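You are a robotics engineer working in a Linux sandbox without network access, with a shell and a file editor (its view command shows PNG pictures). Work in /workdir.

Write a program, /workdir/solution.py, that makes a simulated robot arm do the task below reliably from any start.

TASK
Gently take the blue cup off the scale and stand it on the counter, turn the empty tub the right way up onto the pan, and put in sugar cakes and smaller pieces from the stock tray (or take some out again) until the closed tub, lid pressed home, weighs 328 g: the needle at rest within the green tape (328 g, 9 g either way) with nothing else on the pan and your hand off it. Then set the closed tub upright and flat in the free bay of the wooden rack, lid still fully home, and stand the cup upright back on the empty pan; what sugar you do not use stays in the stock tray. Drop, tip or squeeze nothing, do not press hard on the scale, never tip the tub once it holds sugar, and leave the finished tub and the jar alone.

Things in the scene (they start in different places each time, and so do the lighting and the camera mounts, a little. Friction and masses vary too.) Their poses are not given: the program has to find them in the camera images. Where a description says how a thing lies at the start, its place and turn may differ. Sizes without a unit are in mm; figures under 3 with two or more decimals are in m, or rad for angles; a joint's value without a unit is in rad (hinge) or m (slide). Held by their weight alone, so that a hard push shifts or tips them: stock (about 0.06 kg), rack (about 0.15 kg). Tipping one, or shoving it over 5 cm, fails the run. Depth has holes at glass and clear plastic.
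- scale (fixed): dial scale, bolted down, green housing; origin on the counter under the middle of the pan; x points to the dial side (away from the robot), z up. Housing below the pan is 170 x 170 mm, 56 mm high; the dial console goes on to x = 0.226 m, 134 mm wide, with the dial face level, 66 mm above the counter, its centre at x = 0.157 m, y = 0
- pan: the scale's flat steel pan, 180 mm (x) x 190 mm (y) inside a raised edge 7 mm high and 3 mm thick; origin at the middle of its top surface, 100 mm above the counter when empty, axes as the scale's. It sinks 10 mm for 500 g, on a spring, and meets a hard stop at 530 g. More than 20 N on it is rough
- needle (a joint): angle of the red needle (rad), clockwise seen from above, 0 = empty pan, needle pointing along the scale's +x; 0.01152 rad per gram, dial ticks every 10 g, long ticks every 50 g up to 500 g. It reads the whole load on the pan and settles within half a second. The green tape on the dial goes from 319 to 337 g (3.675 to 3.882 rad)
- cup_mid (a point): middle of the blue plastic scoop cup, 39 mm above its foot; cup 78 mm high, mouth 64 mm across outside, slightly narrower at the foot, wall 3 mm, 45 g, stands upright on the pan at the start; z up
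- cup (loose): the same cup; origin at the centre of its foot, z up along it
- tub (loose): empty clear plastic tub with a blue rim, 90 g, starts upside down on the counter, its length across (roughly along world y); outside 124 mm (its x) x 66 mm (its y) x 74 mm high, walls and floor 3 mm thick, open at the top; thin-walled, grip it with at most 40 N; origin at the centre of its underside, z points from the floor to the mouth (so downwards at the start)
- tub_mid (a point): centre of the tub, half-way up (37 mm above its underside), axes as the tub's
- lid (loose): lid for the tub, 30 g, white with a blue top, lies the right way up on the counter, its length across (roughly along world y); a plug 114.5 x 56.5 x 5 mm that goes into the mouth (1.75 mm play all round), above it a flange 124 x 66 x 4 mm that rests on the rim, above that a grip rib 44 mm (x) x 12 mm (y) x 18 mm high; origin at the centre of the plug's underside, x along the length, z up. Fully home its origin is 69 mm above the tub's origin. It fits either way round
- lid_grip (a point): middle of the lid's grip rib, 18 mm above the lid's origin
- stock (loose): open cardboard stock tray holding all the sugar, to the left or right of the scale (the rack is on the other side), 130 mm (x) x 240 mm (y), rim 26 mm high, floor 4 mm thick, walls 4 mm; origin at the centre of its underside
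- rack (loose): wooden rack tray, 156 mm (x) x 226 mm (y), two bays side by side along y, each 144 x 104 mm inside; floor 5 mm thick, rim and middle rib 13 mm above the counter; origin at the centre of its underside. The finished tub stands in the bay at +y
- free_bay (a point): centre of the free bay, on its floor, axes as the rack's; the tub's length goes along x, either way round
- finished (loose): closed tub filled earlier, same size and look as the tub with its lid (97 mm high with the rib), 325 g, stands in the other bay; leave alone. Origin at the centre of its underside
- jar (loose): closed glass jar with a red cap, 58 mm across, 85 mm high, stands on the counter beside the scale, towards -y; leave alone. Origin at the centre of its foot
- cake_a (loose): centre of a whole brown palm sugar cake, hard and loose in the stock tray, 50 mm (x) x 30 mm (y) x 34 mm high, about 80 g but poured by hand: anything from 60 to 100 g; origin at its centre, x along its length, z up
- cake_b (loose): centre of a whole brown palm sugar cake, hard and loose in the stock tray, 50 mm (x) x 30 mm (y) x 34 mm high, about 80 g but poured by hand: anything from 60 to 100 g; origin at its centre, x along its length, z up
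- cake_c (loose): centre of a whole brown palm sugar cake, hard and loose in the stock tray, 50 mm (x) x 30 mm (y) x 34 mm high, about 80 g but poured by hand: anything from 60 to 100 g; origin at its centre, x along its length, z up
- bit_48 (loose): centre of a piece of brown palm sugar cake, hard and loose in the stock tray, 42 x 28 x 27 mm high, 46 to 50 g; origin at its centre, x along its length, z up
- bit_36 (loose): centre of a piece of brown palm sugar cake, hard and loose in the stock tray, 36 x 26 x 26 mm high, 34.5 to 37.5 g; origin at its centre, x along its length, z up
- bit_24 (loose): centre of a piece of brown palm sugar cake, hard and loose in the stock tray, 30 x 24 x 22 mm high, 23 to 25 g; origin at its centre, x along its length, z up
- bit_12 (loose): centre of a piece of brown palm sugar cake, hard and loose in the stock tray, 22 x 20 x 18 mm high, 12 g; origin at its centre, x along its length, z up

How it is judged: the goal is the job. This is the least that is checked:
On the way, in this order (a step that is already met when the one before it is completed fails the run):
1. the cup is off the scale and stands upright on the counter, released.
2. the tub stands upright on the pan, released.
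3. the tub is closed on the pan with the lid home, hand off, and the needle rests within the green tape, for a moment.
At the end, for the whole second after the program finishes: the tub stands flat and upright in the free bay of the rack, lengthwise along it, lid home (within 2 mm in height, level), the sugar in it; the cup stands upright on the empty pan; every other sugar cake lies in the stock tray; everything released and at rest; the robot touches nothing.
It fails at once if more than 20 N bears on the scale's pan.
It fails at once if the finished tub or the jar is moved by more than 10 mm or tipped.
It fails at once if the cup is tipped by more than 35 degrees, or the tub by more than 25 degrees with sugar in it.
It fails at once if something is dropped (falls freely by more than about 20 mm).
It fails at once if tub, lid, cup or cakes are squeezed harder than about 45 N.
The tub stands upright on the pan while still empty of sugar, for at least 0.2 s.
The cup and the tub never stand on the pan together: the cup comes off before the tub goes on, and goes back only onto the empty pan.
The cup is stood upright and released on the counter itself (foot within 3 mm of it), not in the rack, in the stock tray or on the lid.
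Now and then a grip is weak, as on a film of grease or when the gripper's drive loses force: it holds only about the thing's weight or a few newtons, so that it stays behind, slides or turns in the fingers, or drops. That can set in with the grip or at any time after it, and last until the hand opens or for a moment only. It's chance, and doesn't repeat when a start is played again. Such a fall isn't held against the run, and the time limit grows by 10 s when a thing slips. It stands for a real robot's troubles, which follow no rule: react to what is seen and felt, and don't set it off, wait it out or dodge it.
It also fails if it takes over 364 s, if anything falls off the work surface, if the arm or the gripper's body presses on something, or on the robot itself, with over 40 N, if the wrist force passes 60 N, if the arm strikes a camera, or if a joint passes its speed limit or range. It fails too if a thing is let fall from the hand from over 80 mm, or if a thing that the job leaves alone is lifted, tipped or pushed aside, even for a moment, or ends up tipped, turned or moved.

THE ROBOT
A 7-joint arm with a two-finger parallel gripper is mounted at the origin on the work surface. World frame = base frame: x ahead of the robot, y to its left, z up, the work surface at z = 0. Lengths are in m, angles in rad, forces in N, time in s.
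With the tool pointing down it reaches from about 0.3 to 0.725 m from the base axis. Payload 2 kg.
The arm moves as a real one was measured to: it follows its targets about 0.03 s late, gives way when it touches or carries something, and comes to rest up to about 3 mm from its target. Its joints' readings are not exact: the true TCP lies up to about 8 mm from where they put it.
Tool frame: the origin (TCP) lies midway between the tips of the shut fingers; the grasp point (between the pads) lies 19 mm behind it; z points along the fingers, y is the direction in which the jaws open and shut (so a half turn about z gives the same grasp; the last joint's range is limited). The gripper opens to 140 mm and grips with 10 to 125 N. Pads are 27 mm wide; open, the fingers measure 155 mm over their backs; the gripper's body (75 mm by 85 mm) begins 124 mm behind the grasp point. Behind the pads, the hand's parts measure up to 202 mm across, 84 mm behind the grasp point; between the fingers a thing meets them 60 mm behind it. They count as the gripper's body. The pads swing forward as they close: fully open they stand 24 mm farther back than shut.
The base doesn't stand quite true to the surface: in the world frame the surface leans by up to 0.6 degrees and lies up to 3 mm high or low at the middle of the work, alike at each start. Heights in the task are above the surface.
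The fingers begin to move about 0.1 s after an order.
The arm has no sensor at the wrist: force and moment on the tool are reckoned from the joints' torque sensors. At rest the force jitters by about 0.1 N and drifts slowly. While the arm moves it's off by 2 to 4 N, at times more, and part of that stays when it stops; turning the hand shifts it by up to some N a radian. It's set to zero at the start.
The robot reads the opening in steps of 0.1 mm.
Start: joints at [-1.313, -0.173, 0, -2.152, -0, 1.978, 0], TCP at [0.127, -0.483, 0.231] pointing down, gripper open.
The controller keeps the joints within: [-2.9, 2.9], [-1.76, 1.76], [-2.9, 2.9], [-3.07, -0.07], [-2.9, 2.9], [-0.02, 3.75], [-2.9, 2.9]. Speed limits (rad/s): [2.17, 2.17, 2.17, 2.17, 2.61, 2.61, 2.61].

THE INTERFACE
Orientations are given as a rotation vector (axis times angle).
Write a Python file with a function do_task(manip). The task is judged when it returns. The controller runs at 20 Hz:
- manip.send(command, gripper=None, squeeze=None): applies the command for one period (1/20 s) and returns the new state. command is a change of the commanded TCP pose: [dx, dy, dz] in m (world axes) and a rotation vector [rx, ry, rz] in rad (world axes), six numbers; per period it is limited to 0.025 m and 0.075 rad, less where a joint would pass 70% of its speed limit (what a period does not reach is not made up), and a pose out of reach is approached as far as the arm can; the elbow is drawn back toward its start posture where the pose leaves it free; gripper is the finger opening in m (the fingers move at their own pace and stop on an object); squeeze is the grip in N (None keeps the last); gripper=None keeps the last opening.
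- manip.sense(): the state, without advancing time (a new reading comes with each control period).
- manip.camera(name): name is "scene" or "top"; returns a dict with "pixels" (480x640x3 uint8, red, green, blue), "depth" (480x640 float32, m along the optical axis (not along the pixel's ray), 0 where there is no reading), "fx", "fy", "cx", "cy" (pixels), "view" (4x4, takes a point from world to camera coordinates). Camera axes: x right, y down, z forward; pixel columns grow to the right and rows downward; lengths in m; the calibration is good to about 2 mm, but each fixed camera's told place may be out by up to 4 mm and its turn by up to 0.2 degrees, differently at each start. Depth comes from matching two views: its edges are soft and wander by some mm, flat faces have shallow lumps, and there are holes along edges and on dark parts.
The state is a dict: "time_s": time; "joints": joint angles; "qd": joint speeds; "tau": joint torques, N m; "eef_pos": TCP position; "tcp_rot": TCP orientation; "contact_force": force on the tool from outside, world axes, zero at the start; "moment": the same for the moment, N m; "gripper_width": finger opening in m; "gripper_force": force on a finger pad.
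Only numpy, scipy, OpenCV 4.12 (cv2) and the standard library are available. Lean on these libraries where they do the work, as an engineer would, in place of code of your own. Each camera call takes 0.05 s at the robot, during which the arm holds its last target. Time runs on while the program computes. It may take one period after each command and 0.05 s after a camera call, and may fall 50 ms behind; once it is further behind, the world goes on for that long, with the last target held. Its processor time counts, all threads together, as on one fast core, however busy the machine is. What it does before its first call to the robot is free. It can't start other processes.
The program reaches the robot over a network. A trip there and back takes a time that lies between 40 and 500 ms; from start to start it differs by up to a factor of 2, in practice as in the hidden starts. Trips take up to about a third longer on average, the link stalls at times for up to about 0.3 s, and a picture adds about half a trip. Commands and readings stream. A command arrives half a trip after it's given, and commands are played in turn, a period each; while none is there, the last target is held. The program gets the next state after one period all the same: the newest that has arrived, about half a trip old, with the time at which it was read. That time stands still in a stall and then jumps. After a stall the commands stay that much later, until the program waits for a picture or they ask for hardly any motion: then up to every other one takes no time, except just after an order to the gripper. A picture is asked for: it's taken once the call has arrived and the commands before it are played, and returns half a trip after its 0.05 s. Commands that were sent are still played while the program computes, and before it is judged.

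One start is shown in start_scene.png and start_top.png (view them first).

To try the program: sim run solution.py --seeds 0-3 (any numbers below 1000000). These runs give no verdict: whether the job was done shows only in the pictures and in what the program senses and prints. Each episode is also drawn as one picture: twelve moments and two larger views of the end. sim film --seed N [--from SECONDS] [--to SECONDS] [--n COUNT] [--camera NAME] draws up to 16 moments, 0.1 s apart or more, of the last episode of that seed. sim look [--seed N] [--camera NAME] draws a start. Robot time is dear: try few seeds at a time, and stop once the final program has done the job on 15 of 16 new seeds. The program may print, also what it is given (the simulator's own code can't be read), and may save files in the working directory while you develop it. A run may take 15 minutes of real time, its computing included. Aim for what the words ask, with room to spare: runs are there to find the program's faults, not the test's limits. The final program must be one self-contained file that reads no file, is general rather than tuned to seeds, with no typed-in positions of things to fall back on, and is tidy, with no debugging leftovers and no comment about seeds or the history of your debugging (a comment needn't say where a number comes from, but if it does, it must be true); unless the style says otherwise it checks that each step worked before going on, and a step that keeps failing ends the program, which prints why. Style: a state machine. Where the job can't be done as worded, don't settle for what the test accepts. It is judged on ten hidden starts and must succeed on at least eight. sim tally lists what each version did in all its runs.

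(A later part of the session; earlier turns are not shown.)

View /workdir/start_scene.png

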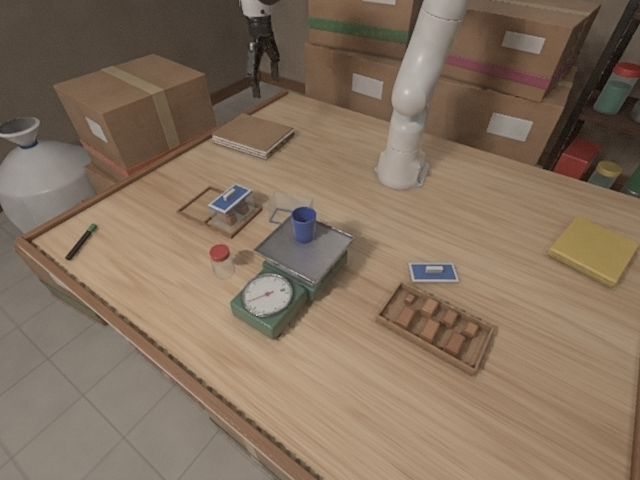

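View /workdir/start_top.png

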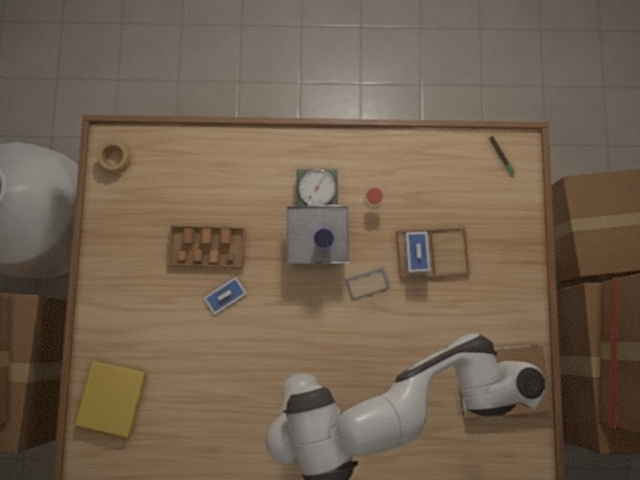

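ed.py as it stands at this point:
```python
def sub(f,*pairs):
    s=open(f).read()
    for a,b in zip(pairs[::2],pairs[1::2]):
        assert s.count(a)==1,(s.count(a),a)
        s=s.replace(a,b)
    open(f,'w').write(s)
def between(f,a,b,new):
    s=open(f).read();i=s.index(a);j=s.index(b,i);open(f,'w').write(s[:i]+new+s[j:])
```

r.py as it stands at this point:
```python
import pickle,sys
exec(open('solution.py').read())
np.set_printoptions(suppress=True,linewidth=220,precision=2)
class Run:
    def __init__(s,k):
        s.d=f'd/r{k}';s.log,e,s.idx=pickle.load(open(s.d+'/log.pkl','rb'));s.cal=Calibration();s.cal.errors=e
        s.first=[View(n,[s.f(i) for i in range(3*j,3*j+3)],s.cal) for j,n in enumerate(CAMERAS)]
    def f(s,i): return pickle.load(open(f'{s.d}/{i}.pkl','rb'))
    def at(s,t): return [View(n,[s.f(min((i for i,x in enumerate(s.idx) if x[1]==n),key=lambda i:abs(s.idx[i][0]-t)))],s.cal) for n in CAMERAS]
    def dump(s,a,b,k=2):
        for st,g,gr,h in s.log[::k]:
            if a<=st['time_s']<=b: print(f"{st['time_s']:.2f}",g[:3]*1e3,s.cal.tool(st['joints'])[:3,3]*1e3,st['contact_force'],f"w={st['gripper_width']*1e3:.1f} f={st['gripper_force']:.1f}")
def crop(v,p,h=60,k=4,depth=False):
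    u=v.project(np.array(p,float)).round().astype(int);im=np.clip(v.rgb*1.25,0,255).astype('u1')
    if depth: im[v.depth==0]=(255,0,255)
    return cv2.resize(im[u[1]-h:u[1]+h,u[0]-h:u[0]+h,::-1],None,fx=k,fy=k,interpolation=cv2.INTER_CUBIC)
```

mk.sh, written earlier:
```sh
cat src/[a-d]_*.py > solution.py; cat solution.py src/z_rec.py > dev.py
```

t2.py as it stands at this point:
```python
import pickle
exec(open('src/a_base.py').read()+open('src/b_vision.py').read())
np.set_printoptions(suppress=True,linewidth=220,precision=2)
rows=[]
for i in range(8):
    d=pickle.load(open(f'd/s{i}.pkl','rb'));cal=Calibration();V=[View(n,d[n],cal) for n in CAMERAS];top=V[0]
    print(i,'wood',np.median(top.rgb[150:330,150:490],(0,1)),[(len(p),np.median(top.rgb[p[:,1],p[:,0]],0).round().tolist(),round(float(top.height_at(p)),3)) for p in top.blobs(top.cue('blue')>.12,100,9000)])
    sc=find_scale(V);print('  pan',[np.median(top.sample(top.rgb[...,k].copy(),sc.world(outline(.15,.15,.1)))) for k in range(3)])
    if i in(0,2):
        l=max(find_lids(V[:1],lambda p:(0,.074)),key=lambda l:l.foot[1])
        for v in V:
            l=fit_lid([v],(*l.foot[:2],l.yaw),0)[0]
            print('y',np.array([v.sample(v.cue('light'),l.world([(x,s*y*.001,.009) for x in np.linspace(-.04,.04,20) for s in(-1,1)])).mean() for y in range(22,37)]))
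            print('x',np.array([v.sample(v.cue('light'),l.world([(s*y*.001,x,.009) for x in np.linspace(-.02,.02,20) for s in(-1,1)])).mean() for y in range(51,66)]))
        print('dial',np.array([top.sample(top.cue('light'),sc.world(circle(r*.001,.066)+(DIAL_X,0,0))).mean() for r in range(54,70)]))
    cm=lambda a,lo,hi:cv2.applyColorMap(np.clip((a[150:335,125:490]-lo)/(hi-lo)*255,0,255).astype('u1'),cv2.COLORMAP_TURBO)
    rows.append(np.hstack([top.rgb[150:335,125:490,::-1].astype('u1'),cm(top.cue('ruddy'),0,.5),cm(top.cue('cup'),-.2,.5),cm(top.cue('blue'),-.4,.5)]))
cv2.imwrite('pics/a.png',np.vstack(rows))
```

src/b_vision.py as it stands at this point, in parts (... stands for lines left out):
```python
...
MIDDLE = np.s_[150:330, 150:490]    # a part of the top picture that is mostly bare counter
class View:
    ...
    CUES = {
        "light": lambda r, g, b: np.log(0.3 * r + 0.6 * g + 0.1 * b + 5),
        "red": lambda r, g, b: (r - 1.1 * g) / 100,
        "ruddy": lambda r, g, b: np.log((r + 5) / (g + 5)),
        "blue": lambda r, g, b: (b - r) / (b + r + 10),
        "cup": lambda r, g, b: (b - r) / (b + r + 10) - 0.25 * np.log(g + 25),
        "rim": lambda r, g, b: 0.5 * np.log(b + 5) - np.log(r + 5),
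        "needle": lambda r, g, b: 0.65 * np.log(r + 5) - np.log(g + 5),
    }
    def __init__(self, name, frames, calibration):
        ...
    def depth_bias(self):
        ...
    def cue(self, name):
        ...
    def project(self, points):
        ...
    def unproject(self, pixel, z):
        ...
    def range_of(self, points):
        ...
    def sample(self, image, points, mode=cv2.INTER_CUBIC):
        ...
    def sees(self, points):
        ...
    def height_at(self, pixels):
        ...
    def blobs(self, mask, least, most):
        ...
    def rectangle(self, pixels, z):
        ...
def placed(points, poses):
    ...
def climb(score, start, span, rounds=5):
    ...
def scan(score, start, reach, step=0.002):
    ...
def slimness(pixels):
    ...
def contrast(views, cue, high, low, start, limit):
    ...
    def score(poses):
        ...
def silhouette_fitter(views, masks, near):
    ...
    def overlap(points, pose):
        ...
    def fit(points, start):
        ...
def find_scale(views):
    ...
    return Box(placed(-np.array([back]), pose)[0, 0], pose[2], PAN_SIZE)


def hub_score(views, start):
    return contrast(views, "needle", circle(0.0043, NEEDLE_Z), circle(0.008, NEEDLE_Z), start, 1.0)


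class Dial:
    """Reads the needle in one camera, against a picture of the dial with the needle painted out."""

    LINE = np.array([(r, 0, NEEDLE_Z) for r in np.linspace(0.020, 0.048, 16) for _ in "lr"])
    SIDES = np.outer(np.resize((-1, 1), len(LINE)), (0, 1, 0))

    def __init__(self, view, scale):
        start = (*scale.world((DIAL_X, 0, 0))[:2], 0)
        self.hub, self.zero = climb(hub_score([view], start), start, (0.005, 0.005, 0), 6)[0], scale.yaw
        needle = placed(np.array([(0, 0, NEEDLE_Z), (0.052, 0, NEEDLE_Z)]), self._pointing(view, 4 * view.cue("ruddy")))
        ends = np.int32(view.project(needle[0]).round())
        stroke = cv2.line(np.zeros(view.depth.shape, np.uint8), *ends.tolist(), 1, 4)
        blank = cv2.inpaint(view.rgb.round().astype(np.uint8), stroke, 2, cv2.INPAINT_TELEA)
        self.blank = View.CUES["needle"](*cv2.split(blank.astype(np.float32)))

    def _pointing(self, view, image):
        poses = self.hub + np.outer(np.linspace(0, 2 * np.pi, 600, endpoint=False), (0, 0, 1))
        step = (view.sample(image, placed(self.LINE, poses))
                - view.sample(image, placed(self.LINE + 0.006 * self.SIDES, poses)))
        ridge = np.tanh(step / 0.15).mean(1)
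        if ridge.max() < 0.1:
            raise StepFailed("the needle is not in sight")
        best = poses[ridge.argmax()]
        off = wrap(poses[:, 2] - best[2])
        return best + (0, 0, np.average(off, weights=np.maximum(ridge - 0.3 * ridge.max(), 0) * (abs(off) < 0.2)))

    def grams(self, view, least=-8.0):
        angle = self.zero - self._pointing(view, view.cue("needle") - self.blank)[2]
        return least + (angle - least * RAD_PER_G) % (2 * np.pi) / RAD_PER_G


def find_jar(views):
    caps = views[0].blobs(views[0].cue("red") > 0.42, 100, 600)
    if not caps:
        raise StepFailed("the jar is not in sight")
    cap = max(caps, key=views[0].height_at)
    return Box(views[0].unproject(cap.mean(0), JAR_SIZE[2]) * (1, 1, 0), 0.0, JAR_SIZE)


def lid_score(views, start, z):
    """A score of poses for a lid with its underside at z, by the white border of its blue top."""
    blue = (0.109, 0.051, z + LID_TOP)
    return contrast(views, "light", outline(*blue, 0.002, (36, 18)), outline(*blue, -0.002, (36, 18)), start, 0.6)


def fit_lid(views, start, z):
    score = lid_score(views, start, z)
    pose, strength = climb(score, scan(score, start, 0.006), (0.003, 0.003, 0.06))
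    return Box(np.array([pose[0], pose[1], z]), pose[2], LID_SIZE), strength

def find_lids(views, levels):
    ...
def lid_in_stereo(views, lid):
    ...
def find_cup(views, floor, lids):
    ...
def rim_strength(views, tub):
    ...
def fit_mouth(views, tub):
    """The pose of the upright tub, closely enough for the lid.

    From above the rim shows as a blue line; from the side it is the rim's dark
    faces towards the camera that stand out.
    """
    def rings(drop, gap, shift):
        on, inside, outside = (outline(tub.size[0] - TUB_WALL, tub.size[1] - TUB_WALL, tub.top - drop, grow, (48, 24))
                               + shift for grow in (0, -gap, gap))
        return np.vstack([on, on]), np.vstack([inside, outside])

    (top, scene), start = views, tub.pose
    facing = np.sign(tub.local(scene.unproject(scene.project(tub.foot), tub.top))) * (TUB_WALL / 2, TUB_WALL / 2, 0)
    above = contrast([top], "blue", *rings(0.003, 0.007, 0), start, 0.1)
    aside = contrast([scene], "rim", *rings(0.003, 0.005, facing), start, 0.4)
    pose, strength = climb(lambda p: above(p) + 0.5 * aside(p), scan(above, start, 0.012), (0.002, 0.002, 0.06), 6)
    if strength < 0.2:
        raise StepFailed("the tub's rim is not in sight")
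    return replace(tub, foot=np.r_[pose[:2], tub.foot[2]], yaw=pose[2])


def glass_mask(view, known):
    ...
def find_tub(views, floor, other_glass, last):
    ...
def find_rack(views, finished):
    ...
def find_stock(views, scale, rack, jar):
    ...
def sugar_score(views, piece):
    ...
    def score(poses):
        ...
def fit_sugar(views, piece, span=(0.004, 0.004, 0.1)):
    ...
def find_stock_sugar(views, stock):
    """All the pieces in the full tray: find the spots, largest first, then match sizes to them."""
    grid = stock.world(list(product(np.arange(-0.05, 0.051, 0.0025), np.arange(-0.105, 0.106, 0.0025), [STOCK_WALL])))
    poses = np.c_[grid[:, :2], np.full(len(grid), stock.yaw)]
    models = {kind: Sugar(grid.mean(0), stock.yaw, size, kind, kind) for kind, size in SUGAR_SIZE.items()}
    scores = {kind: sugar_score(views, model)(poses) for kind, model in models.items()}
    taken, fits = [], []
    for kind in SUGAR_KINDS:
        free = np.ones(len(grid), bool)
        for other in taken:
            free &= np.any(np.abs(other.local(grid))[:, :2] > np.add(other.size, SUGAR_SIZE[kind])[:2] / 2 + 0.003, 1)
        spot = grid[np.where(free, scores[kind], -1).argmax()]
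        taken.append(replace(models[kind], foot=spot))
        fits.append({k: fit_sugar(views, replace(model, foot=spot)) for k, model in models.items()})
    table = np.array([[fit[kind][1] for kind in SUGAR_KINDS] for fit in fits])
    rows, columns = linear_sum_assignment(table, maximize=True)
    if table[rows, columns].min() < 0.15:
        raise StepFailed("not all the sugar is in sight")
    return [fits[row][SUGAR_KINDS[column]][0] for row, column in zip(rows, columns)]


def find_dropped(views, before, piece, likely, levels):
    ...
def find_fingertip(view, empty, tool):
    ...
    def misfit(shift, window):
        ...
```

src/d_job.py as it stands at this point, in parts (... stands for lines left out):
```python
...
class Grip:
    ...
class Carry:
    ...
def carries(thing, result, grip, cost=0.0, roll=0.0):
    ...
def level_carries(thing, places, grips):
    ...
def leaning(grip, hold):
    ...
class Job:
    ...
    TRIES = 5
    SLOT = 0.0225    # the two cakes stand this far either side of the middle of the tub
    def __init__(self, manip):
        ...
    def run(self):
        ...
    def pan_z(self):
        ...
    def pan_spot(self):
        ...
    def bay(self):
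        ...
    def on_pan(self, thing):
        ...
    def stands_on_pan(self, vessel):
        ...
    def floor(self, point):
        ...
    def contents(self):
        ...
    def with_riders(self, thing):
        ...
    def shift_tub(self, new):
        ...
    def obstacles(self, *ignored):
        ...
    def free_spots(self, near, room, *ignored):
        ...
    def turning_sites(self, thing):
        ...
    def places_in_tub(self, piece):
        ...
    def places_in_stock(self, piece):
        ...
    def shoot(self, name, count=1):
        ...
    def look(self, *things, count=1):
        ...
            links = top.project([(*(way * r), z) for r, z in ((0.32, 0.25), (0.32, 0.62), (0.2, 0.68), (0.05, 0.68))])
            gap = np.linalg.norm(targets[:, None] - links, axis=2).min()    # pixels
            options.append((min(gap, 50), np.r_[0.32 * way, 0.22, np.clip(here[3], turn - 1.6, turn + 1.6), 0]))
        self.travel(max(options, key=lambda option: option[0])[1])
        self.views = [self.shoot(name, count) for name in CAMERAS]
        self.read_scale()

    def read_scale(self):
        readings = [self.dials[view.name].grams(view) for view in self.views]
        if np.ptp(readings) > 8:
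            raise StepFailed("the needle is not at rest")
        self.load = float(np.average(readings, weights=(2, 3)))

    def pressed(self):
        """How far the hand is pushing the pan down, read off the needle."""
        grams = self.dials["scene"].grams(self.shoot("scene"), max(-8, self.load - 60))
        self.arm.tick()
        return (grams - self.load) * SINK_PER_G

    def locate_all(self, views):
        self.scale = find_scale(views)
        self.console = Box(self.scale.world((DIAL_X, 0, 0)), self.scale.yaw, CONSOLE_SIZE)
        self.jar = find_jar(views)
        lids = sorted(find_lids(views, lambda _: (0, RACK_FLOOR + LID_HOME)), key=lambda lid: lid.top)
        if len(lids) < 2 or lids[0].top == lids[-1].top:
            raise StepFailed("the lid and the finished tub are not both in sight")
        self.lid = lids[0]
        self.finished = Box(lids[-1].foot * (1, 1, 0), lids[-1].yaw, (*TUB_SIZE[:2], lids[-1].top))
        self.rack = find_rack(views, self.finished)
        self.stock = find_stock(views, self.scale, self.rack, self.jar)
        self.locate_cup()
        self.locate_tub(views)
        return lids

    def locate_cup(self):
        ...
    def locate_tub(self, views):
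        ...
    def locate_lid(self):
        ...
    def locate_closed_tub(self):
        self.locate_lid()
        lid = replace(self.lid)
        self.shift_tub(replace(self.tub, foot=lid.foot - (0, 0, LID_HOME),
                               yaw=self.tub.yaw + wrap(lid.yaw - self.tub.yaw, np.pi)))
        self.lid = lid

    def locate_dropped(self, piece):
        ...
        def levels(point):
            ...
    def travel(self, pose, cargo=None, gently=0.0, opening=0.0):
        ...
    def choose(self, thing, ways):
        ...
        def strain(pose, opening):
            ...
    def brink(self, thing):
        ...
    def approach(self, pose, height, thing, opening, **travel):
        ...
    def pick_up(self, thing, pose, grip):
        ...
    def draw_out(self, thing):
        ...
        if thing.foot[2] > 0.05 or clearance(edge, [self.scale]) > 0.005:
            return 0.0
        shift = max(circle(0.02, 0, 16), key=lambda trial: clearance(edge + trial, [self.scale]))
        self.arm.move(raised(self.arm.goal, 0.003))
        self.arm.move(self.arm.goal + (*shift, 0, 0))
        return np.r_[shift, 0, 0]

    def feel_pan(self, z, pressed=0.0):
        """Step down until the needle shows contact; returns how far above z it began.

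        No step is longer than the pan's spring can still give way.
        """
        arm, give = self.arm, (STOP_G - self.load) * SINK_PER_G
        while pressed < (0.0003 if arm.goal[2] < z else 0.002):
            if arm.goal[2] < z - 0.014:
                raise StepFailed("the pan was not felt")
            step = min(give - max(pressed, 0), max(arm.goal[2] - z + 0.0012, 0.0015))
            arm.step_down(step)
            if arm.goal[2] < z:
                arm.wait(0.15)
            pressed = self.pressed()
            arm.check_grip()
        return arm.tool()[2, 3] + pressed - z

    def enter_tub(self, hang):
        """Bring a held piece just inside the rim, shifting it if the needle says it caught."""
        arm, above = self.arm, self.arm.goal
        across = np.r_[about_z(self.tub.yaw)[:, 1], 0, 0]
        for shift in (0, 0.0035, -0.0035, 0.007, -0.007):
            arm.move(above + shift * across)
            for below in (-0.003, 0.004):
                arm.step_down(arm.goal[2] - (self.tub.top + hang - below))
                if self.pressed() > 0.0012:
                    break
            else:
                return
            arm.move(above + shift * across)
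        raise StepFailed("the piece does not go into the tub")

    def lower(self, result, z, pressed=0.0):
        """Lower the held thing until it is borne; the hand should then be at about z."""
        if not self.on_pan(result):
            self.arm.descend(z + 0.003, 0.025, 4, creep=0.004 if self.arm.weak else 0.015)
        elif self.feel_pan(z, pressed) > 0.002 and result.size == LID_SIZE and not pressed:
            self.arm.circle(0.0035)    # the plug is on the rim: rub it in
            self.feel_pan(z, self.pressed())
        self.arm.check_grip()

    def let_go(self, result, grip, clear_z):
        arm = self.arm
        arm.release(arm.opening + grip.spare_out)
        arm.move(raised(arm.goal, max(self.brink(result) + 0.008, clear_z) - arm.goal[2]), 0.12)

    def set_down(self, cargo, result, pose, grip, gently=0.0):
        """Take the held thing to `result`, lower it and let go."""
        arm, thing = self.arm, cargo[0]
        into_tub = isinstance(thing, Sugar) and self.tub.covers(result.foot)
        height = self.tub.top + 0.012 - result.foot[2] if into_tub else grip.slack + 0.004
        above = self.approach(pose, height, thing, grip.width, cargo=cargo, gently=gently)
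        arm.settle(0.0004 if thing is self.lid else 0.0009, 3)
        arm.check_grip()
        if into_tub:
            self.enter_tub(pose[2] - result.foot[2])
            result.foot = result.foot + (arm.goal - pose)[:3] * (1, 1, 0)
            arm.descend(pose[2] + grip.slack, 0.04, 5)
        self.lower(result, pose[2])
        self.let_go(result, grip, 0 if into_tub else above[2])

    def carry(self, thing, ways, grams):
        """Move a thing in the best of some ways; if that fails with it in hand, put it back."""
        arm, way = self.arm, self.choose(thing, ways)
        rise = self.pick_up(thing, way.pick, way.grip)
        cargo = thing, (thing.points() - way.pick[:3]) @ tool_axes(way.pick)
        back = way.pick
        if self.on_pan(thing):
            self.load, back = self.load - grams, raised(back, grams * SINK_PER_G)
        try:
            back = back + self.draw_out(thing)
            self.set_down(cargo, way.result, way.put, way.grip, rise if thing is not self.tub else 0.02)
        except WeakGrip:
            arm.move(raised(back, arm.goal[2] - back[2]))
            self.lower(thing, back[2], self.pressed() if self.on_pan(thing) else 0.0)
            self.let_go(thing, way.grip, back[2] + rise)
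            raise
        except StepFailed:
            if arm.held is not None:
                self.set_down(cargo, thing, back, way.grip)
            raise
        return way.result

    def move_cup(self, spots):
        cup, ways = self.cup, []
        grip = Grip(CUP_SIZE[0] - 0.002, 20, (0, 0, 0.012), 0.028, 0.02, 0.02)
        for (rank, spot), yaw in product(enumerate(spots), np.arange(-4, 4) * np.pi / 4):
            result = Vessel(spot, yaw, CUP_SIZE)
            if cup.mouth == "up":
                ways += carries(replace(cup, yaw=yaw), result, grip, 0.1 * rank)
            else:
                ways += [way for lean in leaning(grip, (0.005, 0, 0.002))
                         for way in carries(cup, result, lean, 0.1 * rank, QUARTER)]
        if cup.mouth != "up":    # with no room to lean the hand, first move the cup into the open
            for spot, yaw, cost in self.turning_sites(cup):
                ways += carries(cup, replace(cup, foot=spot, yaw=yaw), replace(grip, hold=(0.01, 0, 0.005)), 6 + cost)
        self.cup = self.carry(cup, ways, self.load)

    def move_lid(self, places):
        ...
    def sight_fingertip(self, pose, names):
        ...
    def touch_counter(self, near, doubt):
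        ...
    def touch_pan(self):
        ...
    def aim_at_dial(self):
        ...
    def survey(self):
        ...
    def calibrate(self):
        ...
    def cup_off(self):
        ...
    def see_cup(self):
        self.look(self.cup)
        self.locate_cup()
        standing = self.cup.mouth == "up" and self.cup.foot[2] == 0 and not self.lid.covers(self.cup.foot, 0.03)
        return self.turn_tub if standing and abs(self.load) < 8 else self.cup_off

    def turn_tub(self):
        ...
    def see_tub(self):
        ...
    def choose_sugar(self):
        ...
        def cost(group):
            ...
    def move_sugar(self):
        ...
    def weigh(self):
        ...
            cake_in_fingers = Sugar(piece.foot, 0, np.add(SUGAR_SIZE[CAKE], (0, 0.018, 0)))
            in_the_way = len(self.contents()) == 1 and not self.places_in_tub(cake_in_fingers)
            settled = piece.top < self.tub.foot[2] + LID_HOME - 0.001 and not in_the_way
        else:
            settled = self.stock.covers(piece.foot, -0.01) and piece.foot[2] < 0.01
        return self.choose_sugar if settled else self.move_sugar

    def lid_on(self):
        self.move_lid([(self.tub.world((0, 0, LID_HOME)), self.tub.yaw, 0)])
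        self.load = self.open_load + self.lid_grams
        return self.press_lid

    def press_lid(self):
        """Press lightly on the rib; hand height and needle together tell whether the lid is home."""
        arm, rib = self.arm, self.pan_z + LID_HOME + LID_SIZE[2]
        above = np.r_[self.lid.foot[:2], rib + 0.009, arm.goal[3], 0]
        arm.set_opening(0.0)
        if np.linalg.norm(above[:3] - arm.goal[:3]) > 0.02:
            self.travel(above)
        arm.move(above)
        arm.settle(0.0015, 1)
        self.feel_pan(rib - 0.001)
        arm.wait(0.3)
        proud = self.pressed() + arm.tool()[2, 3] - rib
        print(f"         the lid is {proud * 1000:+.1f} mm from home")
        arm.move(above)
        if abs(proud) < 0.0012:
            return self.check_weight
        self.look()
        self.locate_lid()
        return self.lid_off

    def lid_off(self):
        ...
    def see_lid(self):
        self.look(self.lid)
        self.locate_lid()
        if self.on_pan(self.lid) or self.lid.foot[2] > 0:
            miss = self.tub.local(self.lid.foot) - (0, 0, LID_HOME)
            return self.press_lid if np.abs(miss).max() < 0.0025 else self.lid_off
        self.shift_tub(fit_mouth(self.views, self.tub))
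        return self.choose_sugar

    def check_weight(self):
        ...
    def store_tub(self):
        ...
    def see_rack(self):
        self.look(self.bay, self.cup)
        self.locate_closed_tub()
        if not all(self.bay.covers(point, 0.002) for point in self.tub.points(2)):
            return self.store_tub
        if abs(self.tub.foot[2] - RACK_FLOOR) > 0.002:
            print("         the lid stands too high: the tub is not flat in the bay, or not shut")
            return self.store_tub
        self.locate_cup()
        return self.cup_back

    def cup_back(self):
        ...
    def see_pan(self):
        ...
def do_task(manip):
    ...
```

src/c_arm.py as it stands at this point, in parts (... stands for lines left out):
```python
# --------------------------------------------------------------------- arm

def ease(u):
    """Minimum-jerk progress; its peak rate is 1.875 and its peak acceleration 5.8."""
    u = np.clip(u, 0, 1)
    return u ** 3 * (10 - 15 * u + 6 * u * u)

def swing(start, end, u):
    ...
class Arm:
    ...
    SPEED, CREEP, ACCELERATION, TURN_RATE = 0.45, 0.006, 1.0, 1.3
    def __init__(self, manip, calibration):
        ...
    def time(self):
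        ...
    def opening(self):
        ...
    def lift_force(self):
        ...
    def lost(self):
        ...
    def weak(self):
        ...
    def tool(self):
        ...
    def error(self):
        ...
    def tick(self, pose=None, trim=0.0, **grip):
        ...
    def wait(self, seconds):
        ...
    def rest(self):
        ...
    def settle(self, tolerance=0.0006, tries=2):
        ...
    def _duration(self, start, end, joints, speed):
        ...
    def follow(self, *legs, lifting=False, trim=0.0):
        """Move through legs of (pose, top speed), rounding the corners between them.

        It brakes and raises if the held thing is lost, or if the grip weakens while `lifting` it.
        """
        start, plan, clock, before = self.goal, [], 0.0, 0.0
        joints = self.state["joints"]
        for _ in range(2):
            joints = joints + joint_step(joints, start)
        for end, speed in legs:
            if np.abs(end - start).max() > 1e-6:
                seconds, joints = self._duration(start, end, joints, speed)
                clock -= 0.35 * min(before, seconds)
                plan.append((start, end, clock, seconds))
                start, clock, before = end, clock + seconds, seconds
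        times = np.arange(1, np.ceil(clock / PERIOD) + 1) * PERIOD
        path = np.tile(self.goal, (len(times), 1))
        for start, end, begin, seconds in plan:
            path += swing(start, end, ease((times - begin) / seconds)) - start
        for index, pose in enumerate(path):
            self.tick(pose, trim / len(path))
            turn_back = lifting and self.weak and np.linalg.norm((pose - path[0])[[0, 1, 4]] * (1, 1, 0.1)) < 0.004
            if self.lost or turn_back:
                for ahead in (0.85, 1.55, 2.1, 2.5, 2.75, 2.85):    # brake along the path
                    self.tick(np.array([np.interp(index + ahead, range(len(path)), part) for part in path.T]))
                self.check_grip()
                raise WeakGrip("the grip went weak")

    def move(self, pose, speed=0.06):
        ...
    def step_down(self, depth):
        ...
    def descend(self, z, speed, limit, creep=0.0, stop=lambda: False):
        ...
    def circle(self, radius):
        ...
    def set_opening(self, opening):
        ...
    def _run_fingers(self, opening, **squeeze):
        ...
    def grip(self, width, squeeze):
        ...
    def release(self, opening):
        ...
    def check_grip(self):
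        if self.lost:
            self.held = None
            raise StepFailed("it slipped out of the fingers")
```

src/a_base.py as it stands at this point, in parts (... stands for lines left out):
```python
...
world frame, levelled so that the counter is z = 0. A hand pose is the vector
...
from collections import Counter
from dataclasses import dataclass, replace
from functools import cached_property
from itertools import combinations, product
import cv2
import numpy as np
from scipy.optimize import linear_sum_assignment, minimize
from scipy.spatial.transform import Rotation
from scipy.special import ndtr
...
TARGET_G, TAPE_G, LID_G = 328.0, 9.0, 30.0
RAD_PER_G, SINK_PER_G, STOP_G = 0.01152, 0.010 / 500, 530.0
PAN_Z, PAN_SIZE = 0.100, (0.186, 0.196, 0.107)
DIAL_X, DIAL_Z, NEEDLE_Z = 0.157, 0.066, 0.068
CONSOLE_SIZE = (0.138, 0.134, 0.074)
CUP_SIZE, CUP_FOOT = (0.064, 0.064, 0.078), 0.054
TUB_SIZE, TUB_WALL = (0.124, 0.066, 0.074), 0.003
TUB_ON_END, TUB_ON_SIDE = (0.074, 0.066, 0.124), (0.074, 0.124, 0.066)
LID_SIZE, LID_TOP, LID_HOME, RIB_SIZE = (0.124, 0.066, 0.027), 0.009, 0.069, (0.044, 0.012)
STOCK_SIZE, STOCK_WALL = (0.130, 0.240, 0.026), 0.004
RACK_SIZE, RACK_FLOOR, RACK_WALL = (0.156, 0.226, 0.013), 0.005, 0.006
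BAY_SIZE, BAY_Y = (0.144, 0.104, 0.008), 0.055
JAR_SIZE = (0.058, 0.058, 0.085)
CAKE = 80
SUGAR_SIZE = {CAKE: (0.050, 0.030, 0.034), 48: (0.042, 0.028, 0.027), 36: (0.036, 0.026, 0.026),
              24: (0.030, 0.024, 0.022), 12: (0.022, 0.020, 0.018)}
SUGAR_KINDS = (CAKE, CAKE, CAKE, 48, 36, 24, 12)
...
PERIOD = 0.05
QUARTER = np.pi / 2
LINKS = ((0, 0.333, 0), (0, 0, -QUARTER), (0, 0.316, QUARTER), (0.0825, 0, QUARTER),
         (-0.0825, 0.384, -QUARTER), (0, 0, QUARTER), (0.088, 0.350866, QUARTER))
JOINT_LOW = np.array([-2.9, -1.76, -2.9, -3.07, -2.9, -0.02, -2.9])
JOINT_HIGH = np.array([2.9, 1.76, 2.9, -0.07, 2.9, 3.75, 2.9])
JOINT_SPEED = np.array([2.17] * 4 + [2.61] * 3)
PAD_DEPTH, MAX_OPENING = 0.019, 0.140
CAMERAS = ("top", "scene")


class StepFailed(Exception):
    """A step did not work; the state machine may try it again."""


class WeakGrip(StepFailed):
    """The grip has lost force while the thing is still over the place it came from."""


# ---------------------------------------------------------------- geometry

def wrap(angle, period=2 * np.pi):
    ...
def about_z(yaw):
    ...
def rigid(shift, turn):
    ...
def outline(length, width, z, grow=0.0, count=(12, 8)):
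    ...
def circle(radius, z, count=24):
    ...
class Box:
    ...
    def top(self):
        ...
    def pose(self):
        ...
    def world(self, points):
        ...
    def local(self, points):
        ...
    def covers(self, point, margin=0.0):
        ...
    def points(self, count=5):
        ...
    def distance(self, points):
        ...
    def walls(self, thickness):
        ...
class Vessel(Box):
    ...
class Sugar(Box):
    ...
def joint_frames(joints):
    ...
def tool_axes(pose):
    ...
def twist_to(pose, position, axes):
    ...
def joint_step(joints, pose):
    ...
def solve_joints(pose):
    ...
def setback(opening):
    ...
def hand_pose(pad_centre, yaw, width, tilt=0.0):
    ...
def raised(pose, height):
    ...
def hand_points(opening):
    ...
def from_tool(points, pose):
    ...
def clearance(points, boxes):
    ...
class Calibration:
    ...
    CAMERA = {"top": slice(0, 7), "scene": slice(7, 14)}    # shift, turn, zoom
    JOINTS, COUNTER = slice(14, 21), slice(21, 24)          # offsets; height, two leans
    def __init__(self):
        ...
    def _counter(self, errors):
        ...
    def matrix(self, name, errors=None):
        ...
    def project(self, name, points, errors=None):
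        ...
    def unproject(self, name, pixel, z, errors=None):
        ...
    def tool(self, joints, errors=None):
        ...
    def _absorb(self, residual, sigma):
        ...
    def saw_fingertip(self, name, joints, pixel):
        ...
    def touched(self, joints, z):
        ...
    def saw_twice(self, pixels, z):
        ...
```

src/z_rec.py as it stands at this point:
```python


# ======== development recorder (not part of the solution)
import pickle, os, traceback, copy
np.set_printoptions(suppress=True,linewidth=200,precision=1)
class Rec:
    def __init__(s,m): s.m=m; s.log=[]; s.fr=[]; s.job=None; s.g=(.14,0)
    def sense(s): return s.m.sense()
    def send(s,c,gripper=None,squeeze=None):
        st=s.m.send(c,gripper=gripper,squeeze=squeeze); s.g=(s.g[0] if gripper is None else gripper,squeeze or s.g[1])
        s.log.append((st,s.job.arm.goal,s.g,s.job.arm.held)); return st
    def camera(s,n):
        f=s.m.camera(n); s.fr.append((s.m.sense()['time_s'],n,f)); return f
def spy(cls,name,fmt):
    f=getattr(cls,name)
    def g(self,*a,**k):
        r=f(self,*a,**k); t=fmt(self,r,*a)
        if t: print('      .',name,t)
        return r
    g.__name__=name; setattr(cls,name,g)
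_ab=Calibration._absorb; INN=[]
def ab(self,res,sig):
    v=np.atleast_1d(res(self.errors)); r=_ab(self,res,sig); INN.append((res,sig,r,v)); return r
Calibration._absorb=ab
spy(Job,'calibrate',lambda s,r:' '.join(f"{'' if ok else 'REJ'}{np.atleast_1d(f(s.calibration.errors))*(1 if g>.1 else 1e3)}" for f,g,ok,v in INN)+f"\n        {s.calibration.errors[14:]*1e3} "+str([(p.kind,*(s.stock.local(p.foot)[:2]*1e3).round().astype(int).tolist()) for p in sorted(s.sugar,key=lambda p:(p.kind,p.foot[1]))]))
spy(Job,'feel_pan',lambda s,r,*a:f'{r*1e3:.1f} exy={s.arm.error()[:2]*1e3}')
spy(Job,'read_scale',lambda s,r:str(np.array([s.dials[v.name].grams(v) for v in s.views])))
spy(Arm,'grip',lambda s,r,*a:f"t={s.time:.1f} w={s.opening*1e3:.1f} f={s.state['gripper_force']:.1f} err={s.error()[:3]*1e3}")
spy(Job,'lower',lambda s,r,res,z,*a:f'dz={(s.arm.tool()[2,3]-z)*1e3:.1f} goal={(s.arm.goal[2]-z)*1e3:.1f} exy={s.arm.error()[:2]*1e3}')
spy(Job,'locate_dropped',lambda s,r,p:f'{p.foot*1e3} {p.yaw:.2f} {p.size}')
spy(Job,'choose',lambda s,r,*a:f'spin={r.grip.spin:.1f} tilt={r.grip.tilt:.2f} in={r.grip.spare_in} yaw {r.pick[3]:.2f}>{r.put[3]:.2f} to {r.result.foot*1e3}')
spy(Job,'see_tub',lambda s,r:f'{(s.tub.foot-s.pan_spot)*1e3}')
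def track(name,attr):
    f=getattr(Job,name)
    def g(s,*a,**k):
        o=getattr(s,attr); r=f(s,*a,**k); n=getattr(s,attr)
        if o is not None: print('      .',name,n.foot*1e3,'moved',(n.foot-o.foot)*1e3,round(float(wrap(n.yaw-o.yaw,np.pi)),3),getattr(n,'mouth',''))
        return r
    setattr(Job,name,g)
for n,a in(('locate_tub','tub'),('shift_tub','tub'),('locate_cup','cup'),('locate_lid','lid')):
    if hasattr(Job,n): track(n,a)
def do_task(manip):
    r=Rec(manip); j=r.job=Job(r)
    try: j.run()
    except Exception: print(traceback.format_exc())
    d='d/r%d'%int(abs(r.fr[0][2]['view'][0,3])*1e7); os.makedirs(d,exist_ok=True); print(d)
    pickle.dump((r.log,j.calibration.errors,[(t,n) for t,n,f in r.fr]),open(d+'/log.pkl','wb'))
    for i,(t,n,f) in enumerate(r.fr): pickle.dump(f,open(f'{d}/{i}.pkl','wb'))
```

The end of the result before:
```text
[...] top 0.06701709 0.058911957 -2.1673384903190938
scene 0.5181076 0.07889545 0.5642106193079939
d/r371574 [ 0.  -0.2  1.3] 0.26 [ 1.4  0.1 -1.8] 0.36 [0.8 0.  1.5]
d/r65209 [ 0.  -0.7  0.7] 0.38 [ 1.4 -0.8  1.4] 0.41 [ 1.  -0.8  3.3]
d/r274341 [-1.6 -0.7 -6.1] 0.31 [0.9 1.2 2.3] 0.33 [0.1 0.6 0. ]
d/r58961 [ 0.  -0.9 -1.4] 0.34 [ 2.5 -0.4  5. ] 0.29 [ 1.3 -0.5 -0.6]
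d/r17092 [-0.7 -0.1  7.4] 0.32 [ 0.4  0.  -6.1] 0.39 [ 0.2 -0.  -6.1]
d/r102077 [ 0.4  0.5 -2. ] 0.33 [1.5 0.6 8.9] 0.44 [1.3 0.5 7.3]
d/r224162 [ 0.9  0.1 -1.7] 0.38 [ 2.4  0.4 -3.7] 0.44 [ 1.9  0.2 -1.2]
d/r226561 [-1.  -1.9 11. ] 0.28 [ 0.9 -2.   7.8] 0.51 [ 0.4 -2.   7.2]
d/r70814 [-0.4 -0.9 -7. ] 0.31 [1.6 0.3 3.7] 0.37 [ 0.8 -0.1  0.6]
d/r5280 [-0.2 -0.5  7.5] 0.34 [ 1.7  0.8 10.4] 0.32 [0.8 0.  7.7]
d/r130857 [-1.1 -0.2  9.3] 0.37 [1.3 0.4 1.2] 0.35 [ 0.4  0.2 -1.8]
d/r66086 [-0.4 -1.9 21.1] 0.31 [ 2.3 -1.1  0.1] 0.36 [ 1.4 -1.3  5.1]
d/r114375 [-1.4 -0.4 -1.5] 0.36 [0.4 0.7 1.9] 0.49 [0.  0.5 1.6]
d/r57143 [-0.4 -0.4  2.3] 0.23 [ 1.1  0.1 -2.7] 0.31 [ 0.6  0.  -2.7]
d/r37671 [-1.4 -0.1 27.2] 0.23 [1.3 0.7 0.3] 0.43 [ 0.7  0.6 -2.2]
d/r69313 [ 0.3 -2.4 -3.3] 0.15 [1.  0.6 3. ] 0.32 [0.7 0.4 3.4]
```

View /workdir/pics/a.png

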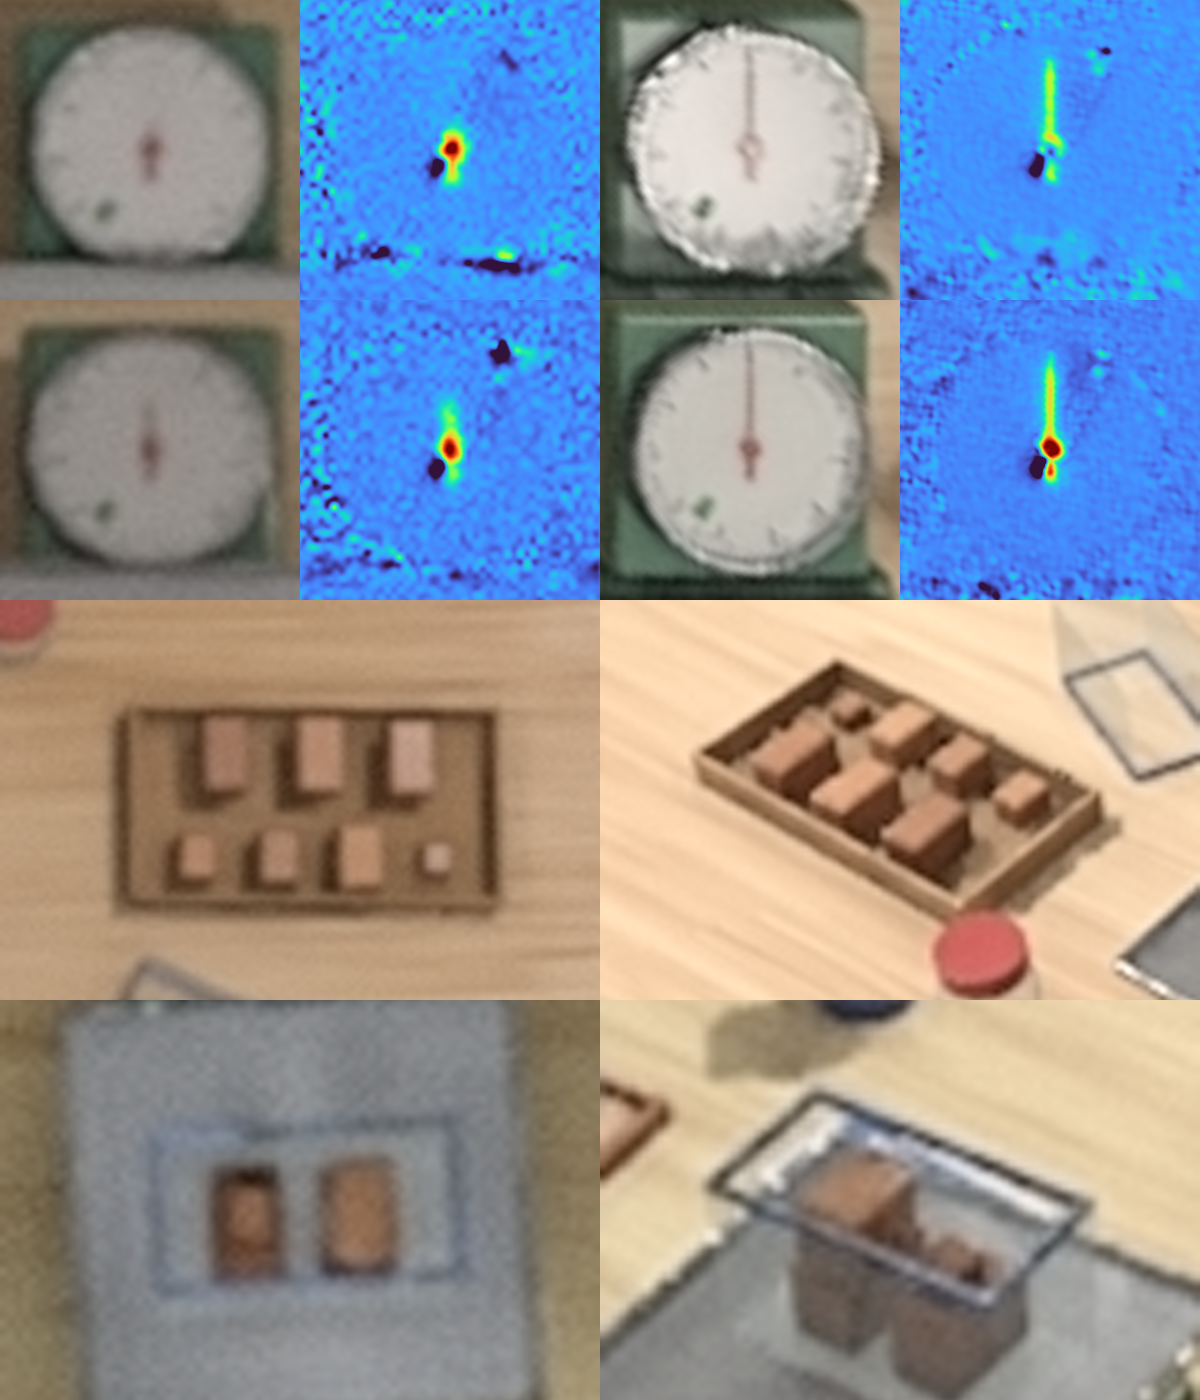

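```bash
cd /workdir; python3 - <<'E'
from ed import *
f='src/b_vision.py'
between(f,'class Dial:','def find_jar','''class Dial:
    """Reads the needle in one camera, against a picture of the dial with the needle painted out.

    The needle is thinner than a pixel and can vanish when it lies along the
    pixel grid. Its thicker tail then still gives a rough reading.
    """

    TURNS = np.outer(np.linspace(0, 2 * np.pi, 600, endpoint=False), (0, 0, 1))

    def __init__(self, view, scale):
        start = (*scale.world((DIAL_X, 0, 0))[:2], 0)
        self.hub, self.zero = climb(hub_score([view], start), start, (0.005, 0.005, 0), 6)[0], scale.yaw
        bearing, _ = self._pointing(view, 4 * view.cue("ruddy"))
        needle = placed(np.array([(-0.014, 0, NEEDLE_Z), (0.050, 0, NEEDLE_Z)]), self.hub + (0, 0, bearing))
        ends = np.int32(view.project(needle[0]).round())
        stroke = cv2.line(np.zeros(view.depth.shape, np.uint8), *ends.tolist(), 1, 5)
        blank = cv2.inpaint(view.rgb.round().astype(np.uint8), stroke, 2, cv2.INPAINT_TELEA)
        self.blank = View.CUES["needle"](*cv2.split(blank.astype(np.float32)))

    def _ridge(self, view, image, inner, outer):
        """For each bearing, how much a stretch of the needle's line stands out from its sides."""
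        line = np.array([(r, 0, NEEDLE_Z) for r in np.linspace(inner, outer, 16)])
        on, left, right = (view.sample(image, placed(line + (0, side, 0), self.hub + self.TURNS))
                           for side in (0, 0.006, -0.006))
        return np.tanh(np.hstack([on - left, on - right]) / 0.15).mean(1)

    def _pointing(self, view, image):
        point, tail = self._ridge(view, image, 0.020, 0.048), self._ridge(view, image, -0.010, -0.016)
        best = (point + 0.7 * tail).argmax()
        off = wrap(self.TURNS[:, 2] - self.TURNS[best, 2])
        clarity = point[abs(off) < 0.1].max()
        ridge = point * (abs(off) < 0.2) if clarity > 0.13 else tail * (abs(off) < 0.6)
        if ridge.max() < 0.1:
            raise StepFailed("the needle is not in sight")
        bearing = self.TURNS[best, 2] + np.average(off, weights=np.maximum(ridge - 0.3 * ridge.max(), 0))
        return bearing, clarity if clarity > 0.13 else 0.03

    def read(self, view, least=-15.0):
        """The load, taken to be above `least`, and how clearly the needle shows."""
        bearing, clarity = self._pointing(view, view.cue("needle") - self.blank)
        return least + (self.zero - bearing - least * RAD_PER_G) % (2 * np.pi) / RAD_PER_G, clarity


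''')
sub(f,'        free = np.ones(len(grid), bool)\n','''        free = np.all(np.abs(stock.local(grid))[:, :2] < np.subtract(STOCK_SIZE, SUGAR_SIZE[kind])[:2] / 2
                      - (STOCK_WALL, 0.014), 1)
''','* (TUB_WALL / 2, TUB_WALL / 2, 0)','* (0.0015, 0.002, 0)','0.5 * aside(p)','0.4 * aside(p)')
f='src/d_job.py'
between(f,'    def read_scale(','    def locate_all','''    def read_scale(self):
        readings, clarity = np.array([self.dials[view.name].read(view) for view in self.views]).T
        if np.ptp(readings) > 10 and clarity.min() > 0.18:
            raise StepFailed("the needle is not at rest")
        self.load = float(np.average(readings, weights=clarity ** 2))

    def pressed(self):
        """How far the pan has been pushed down from where its load puts it, read off the needle."""
        grams, _ = self.dials["scene"].read(self.shoot("scene"), max(-12, self.load - 60))
        self.arm.tick()
        return (grams - self.load) * SINK_PER_G

''')
between(f,'    def feel_pan(','    def enter_tub','''    def feel_pan(self, z, pressed=0.0, borne=0.0):
        """Step down until the needle shows contact; returns how far above z it began.

        The first `borne` of the pan's travel does not count as contact. No step
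        is longer than the pan's spring can still give way.
        """
        arm, give = self.arm, (STOP_G - 25 - self.load) * SINK_PER_G
        while pressed - borne < (0.0003 if arm.goal[2] < z else 0.002):
            if arm.goal[2] < z - 0.014:
                raise StepFailed("the pan was not felt")
            arm.step_down(max(0.0015, min(give - max(pressed, 0), arm.goal[2] - z + 0.0012)))
            if arm.goal[2] < z:
                arm.wait(0.15)
            pressed = self.pressed()
            arm.check_grip()
        return arm.tool()[2, 3] + pressed - borne - z

''')
between(f,'    def lower(','    def let_go','''    def lower(self, thing, result, z):
        """Lower the held thing until it is borne; the hand should then be at about z."""
        arm = self.arm
        if self.on_pan(result):
            early = self.feel_pan(z)
            for radius in (0.0035, 0.0055):
                if thing is self.lid and early > 0.0015:    # the plug is on the rim: rub it in
                    arm.circle(radius)
                    early = self.feel_pan(z, self.pressed())
        elif not arm.descend(z + 0.003, 0.025, 4, creep=0.004 if arm.weak else 0.012) and self.left_behind(thing):
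            raise StepFailed("the tub has slid from under its lid")
        arm.check_grip()

    def left_behind(self, thing):
        """Is the tub still on the pan? Its lid is as wide, so the fingers cannot tell."""
        return thing is self.tub and self.on_pan(thing) and 0.001 < self.pressed() < 0.009

''')
between(f,'    def carry(','    def move_cup','''    def put_back(self, cargo, pose, grip, rise, grams):
        """Return the held thing to where it was picked up."""
        arm, thing = self.arm, cargo[0]
        if np.linalg.norm((arm.goal - pose)[:2]) > 0.08 or abs(arm.goal[4] - pose[4]) > 0.3:
            self.travel(raised(pose, rise + grip.slack), cargo)
            arm.settle()
        else:
            arm.move(raised(pose, arm.goal[2] - pose[2]), 0.12)
            arm.move(raised(pose, min(arm.goal[2] - pose[2], rise + grip.slack)), 0.2)
        if self.on_pan(thing):
            self.feel_pan(pose[2] + 0.0004, self.pressed(), max(0, grams * SINK_PER_G - 0.0004))
        else:
            arm.descend(pose[2] + 0.003, 0.025, 4, creep=0.005)
        self.let_go(thing, grip, pose[2] + rise)

    def carry(self, thing, ways, grams):
        """Move a thing in the best of some ways; if that fails with it in hand, put it back."""
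        arm, way = self.arm, self.choose(thing, ways)
        rise = self.pick_up(thing, way.pick, way.grip)
        cargo, back = (thing, (thing.points() - way.pick[:3]) @ tool_axes(way.pick)), way.pick
        if self.on_pan(thing):
            self.load -= grams
        try:
            back = back + self.draw_out(thing)
            if thing is self.tub and self.on_pan(thing):
                arm.follow((raised(arm.goal, 0.015), 0.05), lifting=True)
                arm.wait(0.3)    # for the needle to swing back
                if self.left_behind(thing):
                    raise StepFailed("the tub stayed on the pan")
            self.set_down(cargo, way.result, way.put, way.grip, 0.012 if thing is self.tub else rise)
        except StepFailed:
            if arm.held is not None:
                self.put_back(cargo, back, way.grip, rise, grams)
            raise
        return way.result

''')
sub(f,'self.lower(result, pose[2])','self.lower(thing, result, pose[2])','result, pose, grip, gently=0.0):','result, pose, grip, gently):',
'np.abs(miss).max() < 0.0025','np.all(np.abs(miss) < (0.012, 0.012, 0.003))',
'''        self.look(self.bay, self.cup)
        self.locate_closed_tub()
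''','''        self.look(self.bay, self.cup)
        if self.load > 50:
            return self.see_lid
        self.locate_closed_tub()
''','''        self.locate_lid()
        lid = replace(self.lid)
''','''        self.locate_lid()
        if self.lid.foot[2] < self.floor(self.lid.foot) + LID_HOME / 2:
            raise StepFailed("the lid has come off the tub")
        lid = replace(self.lid)
''','abs(self.load) < 8','self.load < 20',
'''    def lid_on(self):''','''    def lid_on(self):''')
sub('src/c_arm.py','raise WeakGrip(','raise StepFailed(')
between('src/a_base.py','class WeakGrip','# ------------------------------------------------------------','')
sub('src/z_rec.py','.grams(v)','.read(v)[0]','lambda s,r,res,z,*a','lambda s,r,th,res,z')
sub('t4.py','.grams(v)','.read(v)[0]')
E
sh mk.sh; python3 t4.py > t4.txt; grep -cE "True.*\]$" t4.txt; grep -oE "\[ ?4[0-9.]+ +[0-9.]+ ?\] rack" t4.txt | tr -d '\n'; python3 - <<'E'
from r import *
import glob
for d in glob.glob('d/r*'):
    R=Run(d[3:])
    if len(R.log)<500: continue
    sc=find_scale(R.first);D=[Dial(v,sc) for v in R.first]
    st=find_stock(R.first,sc,Box(max(find_lids(R.first,lambda p:(0,.074)),key=lambda l:l.top).foot,0,RACK_SIZE),find_jar(R.first))
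    ok=[p.kind for p in sorted(find_stock_sugar(R.first,st),key=lambda p:(st.local(p.foot)[0]>0,p.foot[1]))]==[12,48,36,24,80,80,80]
    o=[]
    for t in [t for t,n in R.idx if n=='top' and t>56]:
        V=R.at(t+.2);x=[];
        for dl,v in zip(D,V):
            x+=list(dl.read(v))
        tl=dl._ridge(v,v.cue('needle')-dl.blank,-.01,-.016);x.append(wrap(dl.zero-dl.TURNS[tl.argmax(),2]-x[2]*RAD_PER_G)/RAD_PER_G);o.append(x)
    o=np.array(o);print(d,ok,'top-scene',(o[:,0]-o[:,2]).min().round(1),(o[:,0]-o[:,2]).max().round(1),'clar',o[:,[1,3]].min(0),'tail err',abs(o[:,4]).max().round(1),'scene',o[:,2][[0,min(2,len(o)-1),-1]])
E
```

```text
48
[45.9 45.9] rack[48.1 45.9] rack[44.3 45.6] rack[46.8 46.6] rack[46.5 44.8] rack[46.8 45.8] rack[46.6 46.1] rack[46.3 46.2] rack[47.2 46.4] rack[46.4 45. ] rack[48.1 46.2] rack[45.9 45.6] rack[49.5 46.6] rack[46.6 47.2] rack[45.6 45.2] rack[46.9 46. ] rack[48.3 45.7] rack[46.9 45.7] rack[44.1 46.1] rack[48.5 46.8] rack[45.3 47.5] rack[45.1 45.9] rack[45.7 45.9] rack[46.8 45.9] rack[45.3 46.1] rack[46.2 46.1] rack[46.7 46.2] rack[43.9 45.7] rack[46.5 45. ] rack[46.  46.5] rack[46.7 46.1] rack[45.7 45.6] rack[48.1 45.4] rack[47.5 48.1] rack[46.8 46.4] rack[43.9 45.3] rack[47.2 45.9] rack[46.  45.1] rack[45.9 46.1] rack[45.4 45.3] rack[47.5 46.3] rack[45.7 45.7] rack[44.7 45.2] rack[46.7 46.6] rack[46.2 45.4] rack[46.5 45.8] rack[46.4 46.3] rack[46.4 46.6] rackd/r371574 True top-scene -4.2 1.4 clar [0.2  0.24] tail err 271.8 scene [ 1.63 91.65 46.81]
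d/r48867 True top-scene -7.4 -4.2 clar [0.03 0.42] tail err 3.7 scene [0.25 0.22 0.25]
d/r65209 True top-scene -1.2 2.3 clar [0.23 0.35] tail err 2.8 scene [-0.22 90.74 45.04]
d/r274341 True top-scene -3.2 2.4 clar [0.2  0.41] tail err 4.8 scene [ 0.77 91.43  0.56]
d/r58961 True top-scene -2.1 1.9 clar [0.24 0.43] tail err 4.7 scene [-0.05 -0.01 45.2 ]
d/r17092 True top-scene -2.8 1.8 clar [0.21 0.27] tail err 2.2 scene [-1.34 89.04 -1.19]
d/r102077 True top-scene -4.4 3.9 clar [0.21 0.46] tail err 5.0 scene [ 0.38 91.12 46.61]
d/r224162 True top-scene -2.0 1.6 clar [0.24 0.39] tail err 3.3 scene [-0.35 90.89 45.67]
d/r23764 True top-scene -3.5 2.8 clar [0.03 0.5 ] tail err 1.2 scene [ 0.05 -0.02 -0.12]
d/r34558 True top-scene -0.2 0.0 clar [0.3  0.45] tail err 6.9 scene [-0.11  0.03  0.03]
d/r226561 True top-scene -4.9 1.7 clar [0.22 0.21] tail err 5.3 scene [ 0.04 90.38 44.03]
d/r70814 True top-scene -2.6 2.6 clar [0.29 0.31] tail err 6.1 scene [ 1.87 91.6  47.37]
d/r101157 True top-scene -1.2 0.1 clar [0.24 0.44] tail err 3.2 scene [ 0.04 90.72 90.57]
d/r5280 True top-scene -1.8 0.6 clar [0.23 0.3 ] tail err 4.0 scene [ 0.29 90.45 46.04]
d/r130857 True top-scene -1.7 2.5 clar [0.26 0.34] tail err 6.3 scene [ 0.75 90.81 46.62]
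d/r66086 True top-scene -3.5 1.8 clar [0.25 0.3 ] tail err 5.7 scene [ 0.5  91.28 46.25]
d/r114375 True top-scene -1.6 0.7 clar [0.24 0.39] tail err 4.5 scene [-0.25 -0.44 44.56]
d/r234353 True top-scene -1.8 -0.8 clar [0.18 0.48] tail err 3.0 scene [0.43 0.34 0.34]
d/r57143 True top-scene -2.4 1.2 clar [0.23 0.41] tail err 4.0 scene [ 0.84 91.34 46.  ]
d/r40366 True top-scene 1.5 1.6 clar [0.25 0.47] tail err 1.0 scene [0.98 0.97 0.97]
d/r37671 True top-scene -1.9 2.7 clar [0.24 0.38] tail err 4.7 scene [-0.91 -0.74 45.23]
d/r69313 True top-scene -1.3 1.1 clar [0.18 0.42] tail err 4.5 scene [-0.75 89.41 45.27]
```

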